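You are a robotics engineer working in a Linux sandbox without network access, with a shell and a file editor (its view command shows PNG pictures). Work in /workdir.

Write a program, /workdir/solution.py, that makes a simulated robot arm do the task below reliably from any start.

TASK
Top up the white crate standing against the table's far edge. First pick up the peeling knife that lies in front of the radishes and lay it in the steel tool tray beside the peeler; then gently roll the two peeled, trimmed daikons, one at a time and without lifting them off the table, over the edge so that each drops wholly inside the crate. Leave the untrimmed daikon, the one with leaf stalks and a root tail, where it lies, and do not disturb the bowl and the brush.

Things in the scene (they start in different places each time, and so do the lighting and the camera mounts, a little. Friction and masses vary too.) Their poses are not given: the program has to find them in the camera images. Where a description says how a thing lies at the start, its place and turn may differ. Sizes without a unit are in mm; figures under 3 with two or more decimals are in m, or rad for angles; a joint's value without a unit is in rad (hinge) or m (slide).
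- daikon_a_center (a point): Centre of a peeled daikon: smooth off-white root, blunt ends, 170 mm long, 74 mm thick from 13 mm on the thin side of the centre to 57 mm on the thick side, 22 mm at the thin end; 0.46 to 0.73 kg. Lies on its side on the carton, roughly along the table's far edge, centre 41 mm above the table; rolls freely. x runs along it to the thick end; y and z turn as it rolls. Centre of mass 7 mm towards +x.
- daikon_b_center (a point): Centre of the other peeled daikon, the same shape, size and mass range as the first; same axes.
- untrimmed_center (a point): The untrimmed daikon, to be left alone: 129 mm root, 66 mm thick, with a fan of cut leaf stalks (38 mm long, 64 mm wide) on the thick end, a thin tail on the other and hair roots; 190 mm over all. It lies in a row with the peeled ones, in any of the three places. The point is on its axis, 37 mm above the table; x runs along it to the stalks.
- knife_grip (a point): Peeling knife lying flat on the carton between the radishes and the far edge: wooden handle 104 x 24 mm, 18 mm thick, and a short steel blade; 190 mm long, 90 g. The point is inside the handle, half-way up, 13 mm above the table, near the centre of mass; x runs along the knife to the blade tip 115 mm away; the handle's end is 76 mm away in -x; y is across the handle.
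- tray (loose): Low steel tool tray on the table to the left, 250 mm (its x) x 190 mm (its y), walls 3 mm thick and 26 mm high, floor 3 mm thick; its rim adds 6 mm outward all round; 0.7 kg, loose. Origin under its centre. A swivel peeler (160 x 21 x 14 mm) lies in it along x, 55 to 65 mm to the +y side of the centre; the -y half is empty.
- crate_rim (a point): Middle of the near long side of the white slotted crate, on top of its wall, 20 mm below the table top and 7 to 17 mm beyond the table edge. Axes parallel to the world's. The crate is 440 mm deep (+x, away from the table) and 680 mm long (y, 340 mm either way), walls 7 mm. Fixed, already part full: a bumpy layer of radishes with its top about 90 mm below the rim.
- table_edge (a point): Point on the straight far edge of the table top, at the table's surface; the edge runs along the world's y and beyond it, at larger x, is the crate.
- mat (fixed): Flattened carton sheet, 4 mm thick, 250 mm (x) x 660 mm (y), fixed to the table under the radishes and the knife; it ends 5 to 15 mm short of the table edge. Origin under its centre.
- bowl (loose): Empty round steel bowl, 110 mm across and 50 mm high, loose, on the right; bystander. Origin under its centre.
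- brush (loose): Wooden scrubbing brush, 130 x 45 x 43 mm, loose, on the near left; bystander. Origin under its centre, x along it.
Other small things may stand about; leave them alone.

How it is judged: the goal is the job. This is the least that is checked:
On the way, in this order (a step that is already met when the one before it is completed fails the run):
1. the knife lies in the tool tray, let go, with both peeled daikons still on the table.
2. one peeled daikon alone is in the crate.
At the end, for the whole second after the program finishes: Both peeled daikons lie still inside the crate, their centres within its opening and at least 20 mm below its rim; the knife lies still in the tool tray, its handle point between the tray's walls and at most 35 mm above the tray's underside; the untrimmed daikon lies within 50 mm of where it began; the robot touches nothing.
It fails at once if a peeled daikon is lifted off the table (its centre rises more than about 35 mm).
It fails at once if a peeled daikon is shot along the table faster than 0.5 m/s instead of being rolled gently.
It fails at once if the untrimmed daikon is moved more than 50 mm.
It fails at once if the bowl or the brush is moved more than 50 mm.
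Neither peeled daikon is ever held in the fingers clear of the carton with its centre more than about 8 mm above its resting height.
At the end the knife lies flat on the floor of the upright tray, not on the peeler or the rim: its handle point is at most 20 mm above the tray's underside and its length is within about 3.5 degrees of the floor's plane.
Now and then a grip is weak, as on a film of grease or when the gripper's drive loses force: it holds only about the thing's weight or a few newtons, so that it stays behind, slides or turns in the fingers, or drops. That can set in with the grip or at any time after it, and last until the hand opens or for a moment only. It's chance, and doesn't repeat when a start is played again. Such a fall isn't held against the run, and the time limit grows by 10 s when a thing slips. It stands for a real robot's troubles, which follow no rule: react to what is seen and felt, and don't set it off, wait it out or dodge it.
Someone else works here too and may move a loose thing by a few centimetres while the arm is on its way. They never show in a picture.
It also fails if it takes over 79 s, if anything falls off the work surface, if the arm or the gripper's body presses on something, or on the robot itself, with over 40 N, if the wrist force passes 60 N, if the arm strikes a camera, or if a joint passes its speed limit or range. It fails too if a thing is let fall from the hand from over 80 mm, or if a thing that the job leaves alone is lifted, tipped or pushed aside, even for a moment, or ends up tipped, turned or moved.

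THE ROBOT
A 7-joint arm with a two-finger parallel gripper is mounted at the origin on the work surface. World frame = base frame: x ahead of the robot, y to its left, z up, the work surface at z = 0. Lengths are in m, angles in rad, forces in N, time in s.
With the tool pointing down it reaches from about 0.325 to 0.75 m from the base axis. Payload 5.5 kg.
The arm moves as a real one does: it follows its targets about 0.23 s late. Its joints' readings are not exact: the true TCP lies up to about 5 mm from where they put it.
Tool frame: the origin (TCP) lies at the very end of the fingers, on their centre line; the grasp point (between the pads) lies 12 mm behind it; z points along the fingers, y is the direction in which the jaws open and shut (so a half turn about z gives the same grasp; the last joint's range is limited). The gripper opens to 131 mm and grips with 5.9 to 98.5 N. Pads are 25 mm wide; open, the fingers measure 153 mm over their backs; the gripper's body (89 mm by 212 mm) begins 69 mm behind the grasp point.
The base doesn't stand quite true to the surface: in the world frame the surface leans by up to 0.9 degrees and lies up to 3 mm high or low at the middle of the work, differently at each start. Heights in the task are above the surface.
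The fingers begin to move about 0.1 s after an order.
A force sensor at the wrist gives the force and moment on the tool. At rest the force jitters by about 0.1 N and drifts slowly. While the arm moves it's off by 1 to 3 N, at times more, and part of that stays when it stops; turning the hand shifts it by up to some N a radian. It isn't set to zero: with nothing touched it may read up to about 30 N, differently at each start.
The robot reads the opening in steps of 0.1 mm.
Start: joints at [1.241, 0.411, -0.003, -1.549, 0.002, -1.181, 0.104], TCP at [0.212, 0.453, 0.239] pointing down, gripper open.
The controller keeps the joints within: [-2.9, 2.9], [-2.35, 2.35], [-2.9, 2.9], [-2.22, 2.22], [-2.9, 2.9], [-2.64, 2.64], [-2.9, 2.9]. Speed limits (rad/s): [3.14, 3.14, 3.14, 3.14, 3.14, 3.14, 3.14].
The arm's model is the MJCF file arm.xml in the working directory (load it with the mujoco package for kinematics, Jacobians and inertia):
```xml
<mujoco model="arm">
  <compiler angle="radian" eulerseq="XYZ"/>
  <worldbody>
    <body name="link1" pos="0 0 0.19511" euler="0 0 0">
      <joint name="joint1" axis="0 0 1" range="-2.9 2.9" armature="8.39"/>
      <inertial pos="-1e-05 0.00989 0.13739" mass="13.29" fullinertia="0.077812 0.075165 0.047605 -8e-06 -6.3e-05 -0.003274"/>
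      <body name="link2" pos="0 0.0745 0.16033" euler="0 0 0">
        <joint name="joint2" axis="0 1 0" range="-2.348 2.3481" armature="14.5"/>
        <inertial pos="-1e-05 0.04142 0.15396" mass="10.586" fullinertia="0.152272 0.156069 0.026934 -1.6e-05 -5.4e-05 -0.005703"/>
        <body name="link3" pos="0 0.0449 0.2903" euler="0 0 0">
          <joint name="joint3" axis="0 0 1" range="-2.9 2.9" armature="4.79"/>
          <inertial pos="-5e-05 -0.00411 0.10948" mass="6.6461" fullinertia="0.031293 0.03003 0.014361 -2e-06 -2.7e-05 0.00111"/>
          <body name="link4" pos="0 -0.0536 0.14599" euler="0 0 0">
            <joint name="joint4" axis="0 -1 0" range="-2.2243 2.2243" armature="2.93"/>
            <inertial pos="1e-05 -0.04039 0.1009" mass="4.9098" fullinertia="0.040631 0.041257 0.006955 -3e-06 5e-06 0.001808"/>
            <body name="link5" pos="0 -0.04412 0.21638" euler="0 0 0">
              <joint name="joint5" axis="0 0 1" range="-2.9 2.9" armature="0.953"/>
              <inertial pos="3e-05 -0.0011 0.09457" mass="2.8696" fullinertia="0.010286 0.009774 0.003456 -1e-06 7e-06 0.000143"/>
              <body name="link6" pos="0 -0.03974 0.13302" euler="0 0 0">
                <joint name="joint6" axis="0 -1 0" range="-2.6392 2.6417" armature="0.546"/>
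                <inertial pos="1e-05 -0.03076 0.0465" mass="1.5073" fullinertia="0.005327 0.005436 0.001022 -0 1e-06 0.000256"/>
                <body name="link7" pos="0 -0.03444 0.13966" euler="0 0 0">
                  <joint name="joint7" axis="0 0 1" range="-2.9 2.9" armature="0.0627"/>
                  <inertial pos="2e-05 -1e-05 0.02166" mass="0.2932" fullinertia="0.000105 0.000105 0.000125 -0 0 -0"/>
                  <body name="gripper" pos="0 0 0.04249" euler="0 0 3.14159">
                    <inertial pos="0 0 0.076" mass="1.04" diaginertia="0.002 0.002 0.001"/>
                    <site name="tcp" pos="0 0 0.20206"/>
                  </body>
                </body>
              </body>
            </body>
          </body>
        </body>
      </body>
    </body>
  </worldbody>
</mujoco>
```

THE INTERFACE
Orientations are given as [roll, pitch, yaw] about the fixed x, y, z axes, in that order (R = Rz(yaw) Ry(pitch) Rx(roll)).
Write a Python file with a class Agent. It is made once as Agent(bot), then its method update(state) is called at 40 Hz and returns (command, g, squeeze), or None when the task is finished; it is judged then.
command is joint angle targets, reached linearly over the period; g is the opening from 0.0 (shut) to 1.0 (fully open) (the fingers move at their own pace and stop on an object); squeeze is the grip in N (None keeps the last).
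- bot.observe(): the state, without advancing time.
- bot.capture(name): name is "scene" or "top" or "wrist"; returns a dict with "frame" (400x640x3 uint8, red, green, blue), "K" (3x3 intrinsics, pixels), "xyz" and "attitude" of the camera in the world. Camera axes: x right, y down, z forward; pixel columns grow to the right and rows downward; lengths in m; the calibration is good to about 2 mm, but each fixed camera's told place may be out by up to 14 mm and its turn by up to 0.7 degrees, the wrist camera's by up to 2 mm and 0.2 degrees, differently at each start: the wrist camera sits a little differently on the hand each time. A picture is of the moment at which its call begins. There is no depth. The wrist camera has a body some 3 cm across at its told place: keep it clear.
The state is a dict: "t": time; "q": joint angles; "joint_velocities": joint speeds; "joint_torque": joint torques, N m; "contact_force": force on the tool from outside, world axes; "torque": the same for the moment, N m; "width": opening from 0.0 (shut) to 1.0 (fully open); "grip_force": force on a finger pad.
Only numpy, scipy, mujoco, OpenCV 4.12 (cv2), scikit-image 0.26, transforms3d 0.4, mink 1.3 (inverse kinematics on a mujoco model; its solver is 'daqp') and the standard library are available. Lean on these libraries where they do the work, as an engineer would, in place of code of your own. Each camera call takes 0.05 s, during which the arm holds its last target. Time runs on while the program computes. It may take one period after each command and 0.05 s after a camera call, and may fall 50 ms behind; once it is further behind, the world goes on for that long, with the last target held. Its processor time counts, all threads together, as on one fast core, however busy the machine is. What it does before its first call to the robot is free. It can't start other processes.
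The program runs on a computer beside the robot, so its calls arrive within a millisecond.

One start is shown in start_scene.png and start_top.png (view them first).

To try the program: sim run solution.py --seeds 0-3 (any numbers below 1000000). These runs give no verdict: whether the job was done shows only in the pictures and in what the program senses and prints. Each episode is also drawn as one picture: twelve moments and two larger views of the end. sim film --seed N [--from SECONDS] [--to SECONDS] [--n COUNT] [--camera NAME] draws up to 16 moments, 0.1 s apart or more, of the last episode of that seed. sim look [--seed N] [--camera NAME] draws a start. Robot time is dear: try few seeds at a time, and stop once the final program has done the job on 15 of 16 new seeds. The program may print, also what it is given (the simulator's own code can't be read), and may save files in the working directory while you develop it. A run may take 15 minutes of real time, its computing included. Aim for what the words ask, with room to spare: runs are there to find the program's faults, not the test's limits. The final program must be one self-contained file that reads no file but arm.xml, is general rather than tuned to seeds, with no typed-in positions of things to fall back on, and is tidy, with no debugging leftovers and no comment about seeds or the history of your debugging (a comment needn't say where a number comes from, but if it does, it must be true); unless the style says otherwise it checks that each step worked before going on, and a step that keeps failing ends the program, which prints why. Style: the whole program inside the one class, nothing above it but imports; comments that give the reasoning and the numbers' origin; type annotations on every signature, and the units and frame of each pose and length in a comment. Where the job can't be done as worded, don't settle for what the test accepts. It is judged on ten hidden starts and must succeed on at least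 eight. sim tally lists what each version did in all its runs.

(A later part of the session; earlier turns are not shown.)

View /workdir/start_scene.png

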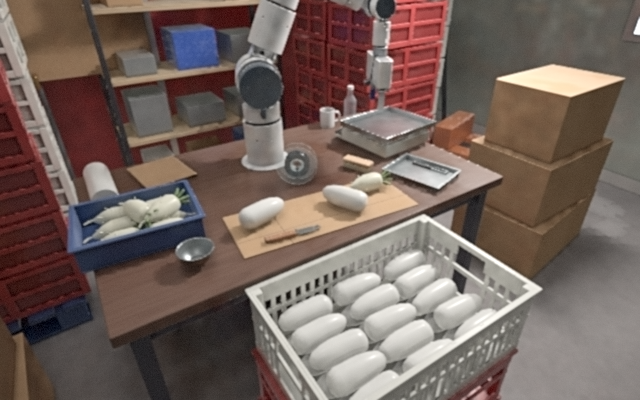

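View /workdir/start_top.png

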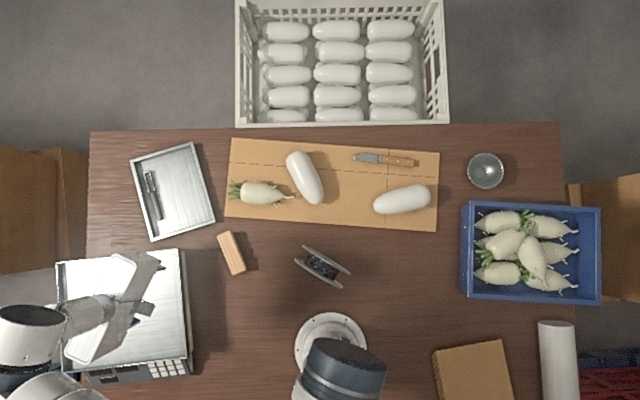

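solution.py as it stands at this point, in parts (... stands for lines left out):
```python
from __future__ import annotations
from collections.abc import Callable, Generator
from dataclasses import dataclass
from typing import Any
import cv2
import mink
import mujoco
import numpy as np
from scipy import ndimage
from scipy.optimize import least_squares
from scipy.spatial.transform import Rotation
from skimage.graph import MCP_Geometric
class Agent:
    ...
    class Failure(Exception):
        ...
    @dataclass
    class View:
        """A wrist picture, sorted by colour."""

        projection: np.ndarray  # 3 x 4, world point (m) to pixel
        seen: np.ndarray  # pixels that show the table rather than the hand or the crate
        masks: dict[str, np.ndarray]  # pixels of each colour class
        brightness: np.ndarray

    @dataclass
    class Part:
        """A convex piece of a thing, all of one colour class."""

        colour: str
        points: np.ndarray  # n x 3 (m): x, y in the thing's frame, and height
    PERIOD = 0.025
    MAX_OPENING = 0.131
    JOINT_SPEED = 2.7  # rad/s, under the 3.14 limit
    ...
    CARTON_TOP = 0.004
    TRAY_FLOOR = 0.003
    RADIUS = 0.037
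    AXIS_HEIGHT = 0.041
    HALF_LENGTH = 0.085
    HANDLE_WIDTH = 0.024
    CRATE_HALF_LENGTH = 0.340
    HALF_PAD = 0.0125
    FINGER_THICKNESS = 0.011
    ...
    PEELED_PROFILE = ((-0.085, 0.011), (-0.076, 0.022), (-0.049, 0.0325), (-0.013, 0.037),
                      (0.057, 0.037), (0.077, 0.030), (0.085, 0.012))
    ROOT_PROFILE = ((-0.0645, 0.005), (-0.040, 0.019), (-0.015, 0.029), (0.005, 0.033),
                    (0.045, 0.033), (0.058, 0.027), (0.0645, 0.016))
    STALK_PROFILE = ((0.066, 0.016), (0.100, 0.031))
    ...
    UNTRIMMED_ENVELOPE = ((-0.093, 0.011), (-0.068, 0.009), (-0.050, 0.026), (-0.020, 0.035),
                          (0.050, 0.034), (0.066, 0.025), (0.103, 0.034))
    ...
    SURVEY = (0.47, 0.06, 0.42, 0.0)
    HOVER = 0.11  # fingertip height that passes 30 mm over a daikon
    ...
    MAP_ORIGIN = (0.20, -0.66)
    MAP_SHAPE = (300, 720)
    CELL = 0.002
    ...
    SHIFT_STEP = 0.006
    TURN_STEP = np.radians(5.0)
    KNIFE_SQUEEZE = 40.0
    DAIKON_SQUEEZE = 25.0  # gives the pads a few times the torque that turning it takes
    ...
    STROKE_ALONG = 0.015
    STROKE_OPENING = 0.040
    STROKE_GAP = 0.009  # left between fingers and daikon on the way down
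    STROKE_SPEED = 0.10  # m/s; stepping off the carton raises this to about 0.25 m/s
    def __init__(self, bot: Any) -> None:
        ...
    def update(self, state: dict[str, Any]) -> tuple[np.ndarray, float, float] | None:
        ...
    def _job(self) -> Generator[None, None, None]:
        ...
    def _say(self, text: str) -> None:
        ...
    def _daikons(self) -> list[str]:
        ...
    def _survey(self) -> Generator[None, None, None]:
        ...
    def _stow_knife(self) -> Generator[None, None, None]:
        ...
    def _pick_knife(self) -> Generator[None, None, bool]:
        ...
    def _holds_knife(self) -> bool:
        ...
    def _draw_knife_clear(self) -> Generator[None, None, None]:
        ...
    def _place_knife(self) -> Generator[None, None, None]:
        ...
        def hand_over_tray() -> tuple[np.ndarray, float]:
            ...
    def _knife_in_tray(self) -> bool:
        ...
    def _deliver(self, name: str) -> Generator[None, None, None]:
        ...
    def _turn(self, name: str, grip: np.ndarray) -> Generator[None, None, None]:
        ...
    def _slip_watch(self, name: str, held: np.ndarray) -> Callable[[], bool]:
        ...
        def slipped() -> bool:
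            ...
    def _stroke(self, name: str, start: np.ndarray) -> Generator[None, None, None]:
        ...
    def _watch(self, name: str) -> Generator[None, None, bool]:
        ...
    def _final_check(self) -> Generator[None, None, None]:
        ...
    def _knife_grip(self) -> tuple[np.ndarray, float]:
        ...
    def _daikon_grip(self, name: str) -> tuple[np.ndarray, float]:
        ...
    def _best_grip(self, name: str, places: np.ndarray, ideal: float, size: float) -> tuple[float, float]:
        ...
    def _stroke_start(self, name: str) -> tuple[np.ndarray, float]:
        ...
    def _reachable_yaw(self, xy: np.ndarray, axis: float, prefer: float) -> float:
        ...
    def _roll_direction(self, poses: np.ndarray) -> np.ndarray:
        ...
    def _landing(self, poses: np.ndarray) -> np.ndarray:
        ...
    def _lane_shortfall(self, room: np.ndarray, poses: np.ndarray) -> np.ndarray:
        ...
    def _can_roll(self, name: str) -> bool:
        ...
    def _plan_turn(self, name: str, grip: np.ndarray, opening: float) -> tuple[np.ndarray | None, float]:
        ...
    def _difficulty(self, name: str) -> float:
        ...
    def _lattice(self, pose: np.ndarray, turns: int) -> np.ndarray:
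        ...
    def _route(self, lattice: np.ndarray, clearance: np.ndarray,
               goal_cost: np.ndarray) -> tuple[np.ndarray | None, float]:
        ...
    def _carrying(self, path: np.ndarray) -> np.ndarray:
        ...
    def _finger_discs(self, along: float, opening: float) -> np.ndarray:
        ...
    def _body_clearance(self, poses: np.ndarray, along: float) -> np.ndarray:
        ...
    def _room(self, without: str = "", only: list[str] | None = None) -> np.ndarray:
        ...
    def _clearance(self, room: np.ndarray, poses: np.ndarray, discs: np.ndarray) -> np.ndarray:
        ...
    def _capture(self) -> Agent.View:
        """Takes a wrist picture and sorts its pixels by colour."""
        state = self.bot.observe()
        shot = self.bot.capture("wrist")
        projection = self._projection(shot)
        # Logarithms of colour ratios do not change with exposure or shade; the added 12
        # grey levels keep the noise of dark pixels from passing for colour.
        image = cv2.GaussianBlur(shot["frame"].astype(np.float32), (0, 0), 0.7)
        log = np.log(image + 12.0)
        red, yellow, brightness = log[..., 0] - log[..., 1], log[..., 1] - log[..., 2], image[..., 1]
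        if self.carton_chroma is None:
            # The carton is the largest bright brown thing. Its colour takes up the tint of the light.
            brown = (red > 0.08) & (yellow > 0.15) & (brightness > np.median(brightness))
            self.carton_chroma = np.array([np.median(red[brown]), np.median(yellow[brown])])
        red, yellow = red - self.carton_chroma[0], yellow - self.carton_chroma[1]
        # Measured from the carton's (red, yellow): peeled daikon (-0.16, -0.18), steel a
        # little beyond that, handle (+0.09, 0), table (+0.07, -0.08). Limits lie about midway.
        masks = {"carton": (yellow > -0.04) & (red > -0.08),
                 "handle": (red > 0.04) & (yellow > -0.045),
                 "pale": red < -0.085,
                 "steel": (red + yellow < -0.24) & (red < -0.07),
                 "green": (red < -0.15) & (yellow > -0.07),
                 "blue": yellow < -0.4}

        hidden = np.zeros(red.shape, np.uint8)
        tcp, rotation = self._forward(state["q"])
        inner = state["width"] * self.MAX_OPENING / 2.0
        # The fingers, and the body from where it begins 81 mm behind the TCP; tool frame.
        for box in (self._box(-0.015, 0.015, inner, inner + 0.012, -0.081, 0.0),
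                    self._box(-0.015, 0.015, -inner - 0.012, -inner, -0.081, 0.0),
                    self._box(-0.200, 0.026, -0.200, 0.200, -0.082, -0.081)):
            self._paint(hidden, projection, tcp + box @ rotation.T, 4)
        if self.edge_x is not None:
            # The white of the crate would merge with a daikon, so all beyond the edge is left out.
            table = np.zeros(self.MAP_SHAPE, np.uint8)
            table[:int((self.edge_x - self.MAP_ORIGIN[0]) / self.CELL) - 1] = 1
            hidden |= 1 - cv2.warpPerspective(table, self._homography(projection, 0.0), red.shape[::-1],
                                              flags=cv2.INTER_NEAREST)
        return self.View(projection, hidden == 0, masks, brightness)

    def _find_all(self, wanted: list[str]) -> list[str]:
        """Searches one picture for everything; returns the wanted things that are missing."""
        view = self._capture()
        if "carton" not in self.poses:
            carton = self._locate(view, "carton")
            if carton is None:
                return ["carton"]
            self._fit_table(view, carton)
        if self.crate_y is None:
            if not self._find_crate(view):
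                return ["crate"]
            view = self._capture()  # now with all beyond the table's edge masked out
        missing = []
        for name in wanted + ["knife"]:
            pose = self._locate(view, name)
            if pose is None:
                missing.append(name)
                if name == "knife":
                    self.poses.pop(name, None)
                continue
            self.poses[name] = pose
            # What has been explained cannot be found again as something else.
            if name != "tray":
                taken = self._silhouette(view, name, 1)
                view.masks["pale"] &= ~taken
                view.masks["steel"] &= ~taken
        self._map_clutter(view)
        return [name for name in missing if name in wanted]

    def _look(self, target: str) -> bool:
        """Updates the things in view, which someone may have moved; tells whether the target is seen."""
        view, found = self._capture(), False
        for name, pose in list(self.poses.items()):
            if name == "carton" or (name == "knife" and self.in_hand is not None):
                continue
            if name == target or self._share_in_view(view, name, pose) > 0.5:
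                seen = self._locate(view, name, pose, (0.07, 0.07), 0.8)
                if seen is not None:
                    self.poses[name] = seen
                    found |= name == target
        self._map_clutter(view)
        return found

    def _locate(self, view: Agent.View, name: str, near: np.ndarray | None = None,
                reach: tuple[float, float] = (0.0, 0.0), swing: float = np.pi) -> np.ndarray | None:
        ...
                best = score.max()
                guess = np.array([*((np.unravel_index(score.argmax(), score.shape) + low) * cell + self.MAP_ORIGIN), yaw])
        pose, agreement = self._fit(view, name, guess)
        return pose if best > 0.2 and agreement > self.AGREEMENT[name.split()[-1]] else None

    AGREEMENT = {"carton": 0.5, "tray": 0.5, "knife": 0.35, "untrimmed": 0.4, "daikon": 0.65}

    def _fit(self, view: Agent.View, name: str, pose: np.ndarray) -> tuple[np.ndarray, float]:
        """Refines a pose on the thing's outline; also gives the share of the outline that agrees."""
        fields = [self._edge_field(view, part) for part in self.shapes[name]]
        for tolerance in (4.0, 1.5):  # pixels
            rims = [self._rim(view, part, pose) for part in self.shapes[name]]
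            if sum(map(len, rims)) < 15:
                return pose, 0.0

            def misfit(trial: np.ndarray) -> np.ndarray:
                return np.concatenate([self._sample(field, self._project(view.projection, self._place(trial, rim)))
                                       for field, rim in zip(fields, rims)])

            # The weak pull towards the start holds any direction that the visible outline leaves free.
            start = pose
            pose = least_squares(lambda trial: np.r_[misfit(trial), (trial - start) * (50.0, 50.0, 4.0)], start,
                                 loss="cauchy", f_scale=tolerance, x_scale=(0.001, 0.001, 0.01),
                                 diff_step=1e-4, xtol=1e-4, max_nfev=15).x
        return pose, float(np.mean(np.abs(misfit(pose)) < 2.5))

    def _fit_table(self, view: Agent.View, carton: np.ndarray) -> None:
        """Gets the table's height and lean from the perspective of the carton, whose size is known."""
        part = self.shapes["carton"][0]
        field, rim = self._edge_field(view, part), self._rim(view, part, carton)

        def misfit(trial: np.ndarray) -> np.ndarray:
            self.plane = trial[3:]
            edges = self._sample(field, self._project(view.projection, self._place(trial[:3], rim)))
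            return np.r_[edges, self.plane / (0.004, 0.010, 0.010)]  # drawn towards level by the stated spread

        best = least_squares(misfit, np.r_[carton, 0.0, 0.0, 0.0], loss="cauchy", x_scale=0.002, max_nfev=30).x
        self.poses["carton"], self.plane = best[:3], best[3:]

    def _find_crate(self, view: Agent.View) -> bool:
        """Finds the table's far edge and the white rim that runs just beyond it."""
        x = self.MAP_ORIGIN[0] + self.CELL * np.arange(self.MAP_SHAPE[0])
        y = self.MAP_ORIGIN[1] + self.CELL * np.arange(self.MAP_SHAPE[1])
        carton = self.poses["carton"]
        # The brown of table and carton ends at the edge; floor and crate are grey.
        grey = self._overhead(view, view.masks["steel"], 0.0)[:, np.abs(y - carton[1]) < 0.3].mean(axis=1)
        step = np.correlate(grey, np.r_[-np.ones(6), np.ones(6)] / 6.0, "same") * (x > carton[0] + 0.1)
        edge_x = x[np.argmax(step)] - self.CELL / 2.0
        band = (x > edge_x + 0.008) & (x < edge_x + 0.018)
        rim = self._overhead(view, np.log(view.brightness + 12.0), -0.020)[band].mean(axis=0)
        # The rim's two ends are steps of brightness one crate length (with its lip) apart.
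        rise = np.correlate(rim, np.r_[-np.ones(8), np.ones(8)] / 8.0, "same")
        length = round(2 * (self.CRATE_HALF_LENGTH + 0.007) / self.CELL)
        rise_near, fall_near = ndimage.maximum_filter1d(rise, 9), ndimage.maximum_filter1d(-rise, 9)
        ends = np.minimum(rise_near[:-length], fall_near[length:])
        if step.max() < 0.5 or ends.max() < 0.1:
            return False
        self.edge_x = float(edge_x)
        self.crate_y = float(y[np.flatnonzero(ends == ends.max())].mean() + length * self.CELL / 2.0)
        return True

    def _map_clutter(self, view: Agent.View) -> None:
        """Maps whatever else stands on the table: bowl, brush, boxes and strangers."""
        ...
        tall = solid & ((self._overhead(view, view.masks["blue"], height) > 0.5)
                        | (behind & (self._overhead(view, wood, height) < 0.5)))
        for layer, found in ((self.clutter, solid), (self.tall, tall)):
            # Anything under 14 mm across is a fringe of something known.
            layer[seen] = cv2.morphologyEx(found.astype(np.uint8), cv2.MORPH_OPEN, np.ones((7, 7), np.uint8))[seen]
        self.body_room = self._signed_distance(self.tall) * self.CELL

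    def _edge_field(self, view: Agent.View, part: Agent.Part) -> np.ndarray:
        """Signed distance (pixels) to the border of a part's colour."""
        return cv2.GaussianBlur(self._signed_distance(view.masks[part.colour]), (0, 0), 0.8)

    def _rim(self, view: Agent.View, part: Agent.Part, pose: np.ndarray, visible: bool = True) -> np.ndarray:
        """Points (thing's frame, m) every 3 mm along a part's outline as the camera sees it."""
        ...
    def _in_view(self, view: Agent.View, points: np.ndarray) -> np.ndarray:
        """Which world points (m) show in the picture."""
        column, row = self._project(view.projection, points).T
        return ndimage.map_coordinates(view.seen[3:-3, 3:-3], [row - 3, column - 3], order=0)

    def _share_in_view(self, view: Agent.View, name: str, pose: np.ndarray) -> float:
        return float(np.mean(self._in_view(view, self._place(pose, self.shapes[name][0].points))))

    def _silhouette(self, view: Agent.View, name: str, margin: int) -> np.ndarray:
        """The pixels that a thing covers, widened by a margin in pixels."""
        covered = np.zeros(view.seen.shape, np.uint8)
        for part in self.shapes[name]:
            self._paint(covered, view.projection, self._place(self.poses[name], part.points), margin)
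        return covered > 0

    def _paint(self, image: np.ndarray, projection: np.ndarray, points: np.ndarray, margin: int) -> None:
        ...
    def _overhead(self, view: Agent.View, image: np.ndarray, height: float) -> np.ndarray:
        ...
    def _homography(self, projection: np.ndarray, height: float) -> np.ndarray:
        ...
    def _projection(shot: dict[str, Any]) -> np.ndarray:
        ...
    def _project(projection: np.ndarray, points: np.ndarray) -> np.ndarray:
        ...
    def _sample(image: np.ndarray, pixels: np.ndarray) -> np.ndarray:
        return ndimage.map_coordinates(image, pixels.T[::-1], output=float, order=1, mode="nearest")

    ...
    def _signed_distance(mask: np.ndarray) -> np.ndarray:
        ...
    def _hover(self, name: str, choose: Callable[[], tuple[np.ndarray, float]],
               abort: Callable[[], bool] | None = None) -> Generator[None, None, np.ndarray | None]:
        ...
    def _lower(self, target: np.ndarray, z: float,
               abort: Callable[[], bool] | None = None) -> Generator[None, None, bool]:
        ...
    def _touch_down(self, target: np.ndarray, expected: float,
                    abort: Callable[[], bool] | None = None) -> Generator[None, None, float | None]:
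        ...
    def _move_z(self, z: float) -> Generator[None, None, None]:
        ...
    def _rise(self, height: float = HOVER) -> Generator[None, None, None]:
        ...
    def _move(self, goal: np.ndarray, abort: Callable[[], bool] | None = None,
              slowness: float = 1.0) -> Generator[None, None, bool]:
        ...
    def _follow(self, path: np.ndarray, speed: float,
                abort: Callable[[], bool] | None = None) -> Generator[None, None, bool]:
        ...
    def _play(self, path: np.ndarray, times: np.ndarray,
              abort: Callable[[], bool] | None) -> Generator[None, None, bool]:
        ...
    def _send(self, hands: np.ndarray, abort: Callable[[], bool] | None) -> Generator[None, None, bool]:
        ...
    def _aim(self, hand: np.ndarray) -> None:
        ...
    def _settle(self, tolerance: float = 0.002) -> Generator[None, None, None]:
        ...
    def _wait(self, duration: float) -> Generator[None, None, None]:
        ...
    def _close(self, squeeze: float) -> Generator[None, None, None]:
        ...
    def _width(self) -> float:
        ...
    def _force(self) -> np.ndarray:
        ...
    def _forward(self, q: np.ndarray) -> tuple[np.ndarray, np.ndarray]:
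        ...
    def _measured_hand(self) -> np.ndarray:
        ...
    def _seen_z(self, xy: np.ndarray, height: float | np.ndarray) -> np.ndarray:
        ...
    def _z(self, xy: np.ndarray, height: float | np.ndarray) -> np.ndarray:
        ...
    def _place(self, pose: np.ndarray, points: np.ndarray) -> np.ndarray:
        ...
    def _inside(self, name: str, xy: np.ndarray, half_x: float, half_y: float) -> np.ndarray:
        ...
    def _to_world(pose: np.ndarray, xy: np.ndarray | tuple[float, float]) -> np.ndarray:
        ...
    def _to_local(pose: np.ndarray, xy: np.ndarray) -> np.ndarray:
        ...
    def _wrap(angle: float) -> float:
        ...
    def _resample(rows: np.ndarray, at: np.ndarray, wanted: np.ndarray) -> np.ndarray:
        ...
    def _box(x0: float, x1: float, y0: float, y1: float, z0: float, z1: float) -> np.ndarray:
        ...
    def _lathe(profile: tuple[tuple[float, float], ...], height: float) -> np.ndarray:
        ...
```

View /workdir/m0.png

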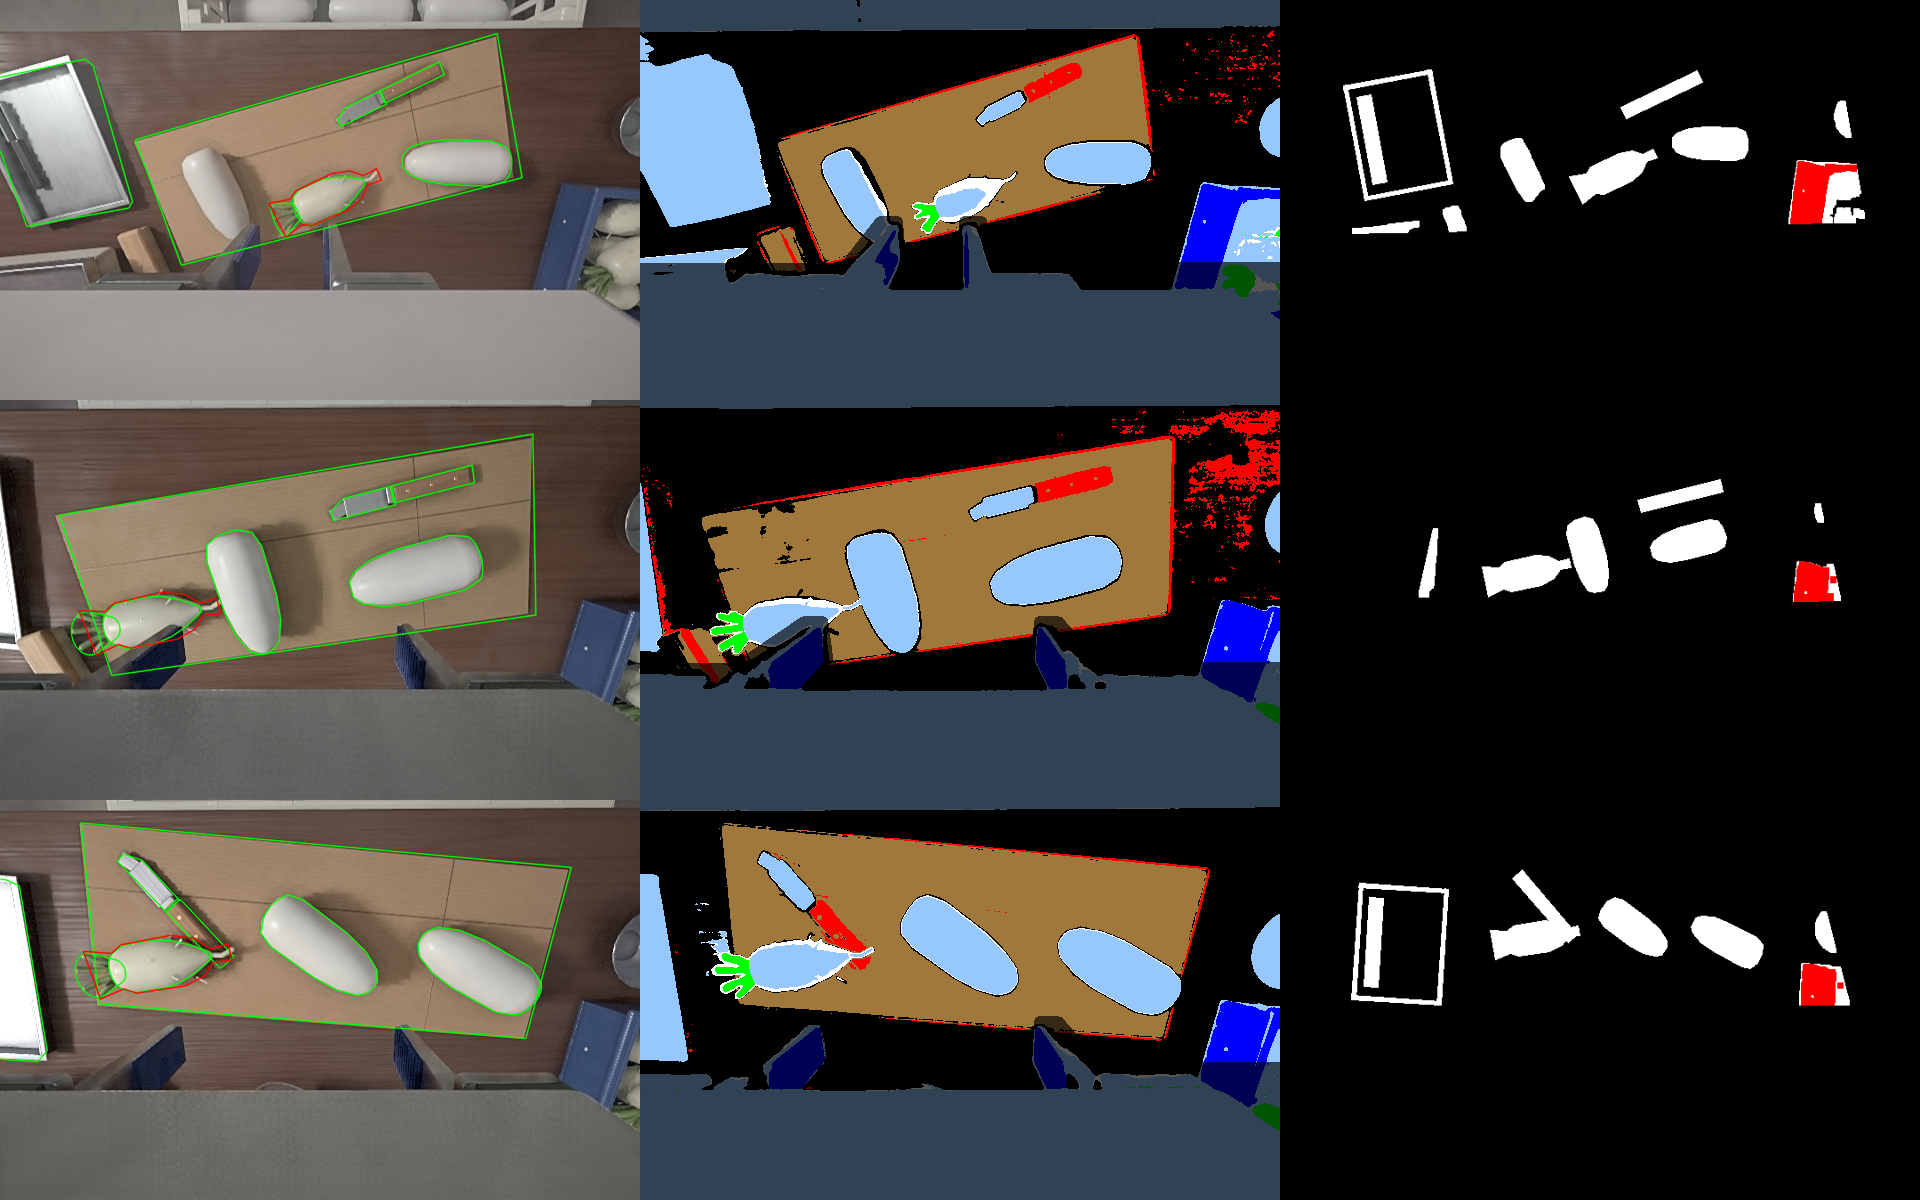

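```bash
cd /workdir; python - <<'E'
s=open('solution.py').read()
a=s.index("    def _fit(self");b=s.index("    def _find_crate")
s=s[:a]+'''    def _fit(self, view: Agent.View, name: str, pose: np.ndarray) -> tuple[np.ndarray, float]:
        """Refines a pose on the edges near the thing's outline; also gives the share that agree.

        The carton lies flat and its size is known, so its perspective also gives the
        table's height and lean.
        """
        free = np.r_[pose, self.plane] if name == "carton" else pose
        # A weak pull towards the start holds whatever the visible outline leaves free.
        slack = np.array([0.02, 0.02, 0.25, 0.004, 0.010, 0.010])[:len(free)]
        for reach in (0.012, 0.006, 0.003):
            rim, normals, edges, strong = (np.concatenate(column) for column in zip(
                *(self._edges(view, part, free[:3], reach) for part in self.shapes[name])))
            if strong.sum() < 15:
                return pose, 0.0

            def misfit(trial: np.ndarray) -> np.ndarray:
                if name == "carton":
                    self.plane = trial[3:]
                pixels = self._project(view.projection, self._place(trial[:3], rim))
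                return np.sum((pixels - edges) * normals, axis=1)[strong]

            start = free
            free = least_squares(lambda trial: np.r_[misfit(trial), (trial - start) / slack], start, loss="cauchy",
                                 f_scale=reach / 0.004, x_scale=slack, xtol=1e-4, max_nfev=12).x
        return free[:3], float(np.sum(np.abs(misfit(free)) < 1.5) / len(rim))

    def _edges(self, view: Agent.View, part: Agent.Part, pose: np.ndarray, reach: float) -> tuple[np.ndarray, ...]:
        """Looks for a part's edge across its expected outline, every 3 mm and within a reach (m).

        Returns the outline's points (thing's frame, m), its outward normals and the edges
        found (pixels), and which of those are strong enough to trust.
        """
        pixels = self._project(view.projection, self._place(pose, part.points))
        order = cv2.convexHull(pixels.astype(np.float32), clockwise=False, returnPoints=False).ravel()
        corners = part.points[np.r_[order, order[0]]]
        length = np.r_[0.0, np.cumsum(np.linalg.norm(np.diff(corners, axis=0), axis=1))]
        rim = self._resample(corners, length, np.arange(0.0, length[-1], 0.003))
        pixels = self._project(view.projection, self._place(pose, rim))
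        tangents = np.roll(pixels, -1, axis=0) - np.roll(pixels, 1, axis=0)
        span = np.linalg.norm(tangents, axis=1, keepdims=True) + 1e-9
        normals = tangents[:, ::-1] * (1, -1) / span
        count = int(2 * np.clip(reach * np.median(span) / 0.006, 3.0, 20.0))
        offsets = 0.5 * np.arange(-count, count + 1)
        probes = pixels[:, None] + offsets[:, None] * normals[:, None]
        visible = self._sample(view.seen, probes).min(axis=1) > 0.99
        fall = -ndimage.gaussian_filter1d(self._sample(view.features[part.colour], probes), 1.5, order=1) / 0.5
        edges = probes[np.arange(len(rim)), fall.argmax(axis=1)]
        strong = fall.max(axis=1) > 0.008  # per pixel; about twice the noise
        return rim[visible], normals[visible], edges[visible], strong[visible]

'''+s[b:]
a=s.index("    def _edge_field(self");b=s.index("    def _silhouette")
s=s[:a]+'''    def _share_in_view(self, view: Agent.View, name: str) -> float:
        points = self._place(self.poses[name], self.shapes[name][0].points)
        return float(np.mean(self._sample(view.seen, self._project(view.projection, points))))

'''+s[b:]
s=s.replace("self._share_in_view(view, name, pose)","self._share_in_view(view, name)")
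s=s.replace('''        return ndimage.map_coordinates(image, pixels.T[::-1], output=float, order=1, mode="nearest")''','''        """An image's values at (column, row) positions; zero outside it."""
        return ndimage.map_coordinates(image, np.moveaxis(pixels, -1, 0)[::-1], output=float, order=1)''')
s=s.replace("            self._fit_table(view, carton)\n",'            self.poses["carton"] = carton\n')
s=s.replace("        brightness: np.ndarray\n","        features: dict[str, np.ndarray]  # for each class, an image that falls across its outline\n        brightness: np.ndarray\n")
s=s.replace('''                 "blue": yellow < -0.4}
''','''                 "blue": yellow < -0.4}
        # Glare and light thrown back by the carton shift those limits, so outlines are taken
        # from where the picture changes fastest. Its brightness is sharper than its colour.
        features = {"carton": 0.2 * log[..., 1], "handle": red + yellow, "steel": -red - yellow,
                    "pale": 0.2 * log[..., 1] - red, "green": -red}
''')
s=s.replace("hidden == 0, masks, brightness","hidden == 0, masks, features, brightness")
s=s.replace('"steel": (red + yellow < -0.24) & (red < -0.07),','"steel": red + yellow < -0.29,')
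s=s.replace('"pale": red < -0.085,','"pale": red < -0.075,')
open('solution.py','w').write(s)
E
python dev/off.py
```

View /workdir/m0.png

```text
carton (array([0.472, 0.026, 0.272]), 1.0)
tray (array([0.496, 0.511, 0.136]), 0.549800796812749)
untrimmed (array([0.411, 0.019, 2.016]), 0.8360655737704918)
first daikon (array([ 0.473, -0.2  , -1.575]), 0.9876543209876543)
second daikon (array([0.412, 0.216, 0.408]), 0.9487179487179487)
knife (array([ 0.594, -0.098,  2.001]), 0.7159763313609467)
[] 1.116109298 [-0.002 -0.007 -0.004] 0.693 -0.065
carton (array([0.48 , 0.009, 0.153]), 0.9767441860465116)
tray (array([ 0.521, -0.161,  1.418]), 0.19292604501607716)
untrimmed (array([0.414, 0.216, 1.8  ]), 0.69375)
first daikon (array([ 0.478, -0.143, -1.299]), 0.8988095238095238)
second daikon (array([0.448, 0.083, 0.25 ]), 0.9554140127388535)
knife (array([ 0.588, -0.142,  1.804]), 0.6923076923076923)
['tray'] 1.1703396589999997 [0.    0.006 0.013] 0.6869999999999999 -0.03699999999999998
carton (array([ 0.518, -0.017, -0.084]), 0.967409948542024)
tray (array([ 0.478,  0.503, -0.061]), 0.8468468468468469)
untrimmed (array([0.491, 0.196, 1.741]), 0.7313432835820896)
first daikon (array([ 0.51 , -0.018,  0.938]), 0.961038961038961)
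second daikon (array([ 0.483, -0.228, -2.064]), 0.9877300613496932)
knife (array([0.546, 0.168, 0.71 ]), 0.7142857142857143)
[] 0.863914587 [-0.002 -0.01   0.007] 0.689 -0.069
```

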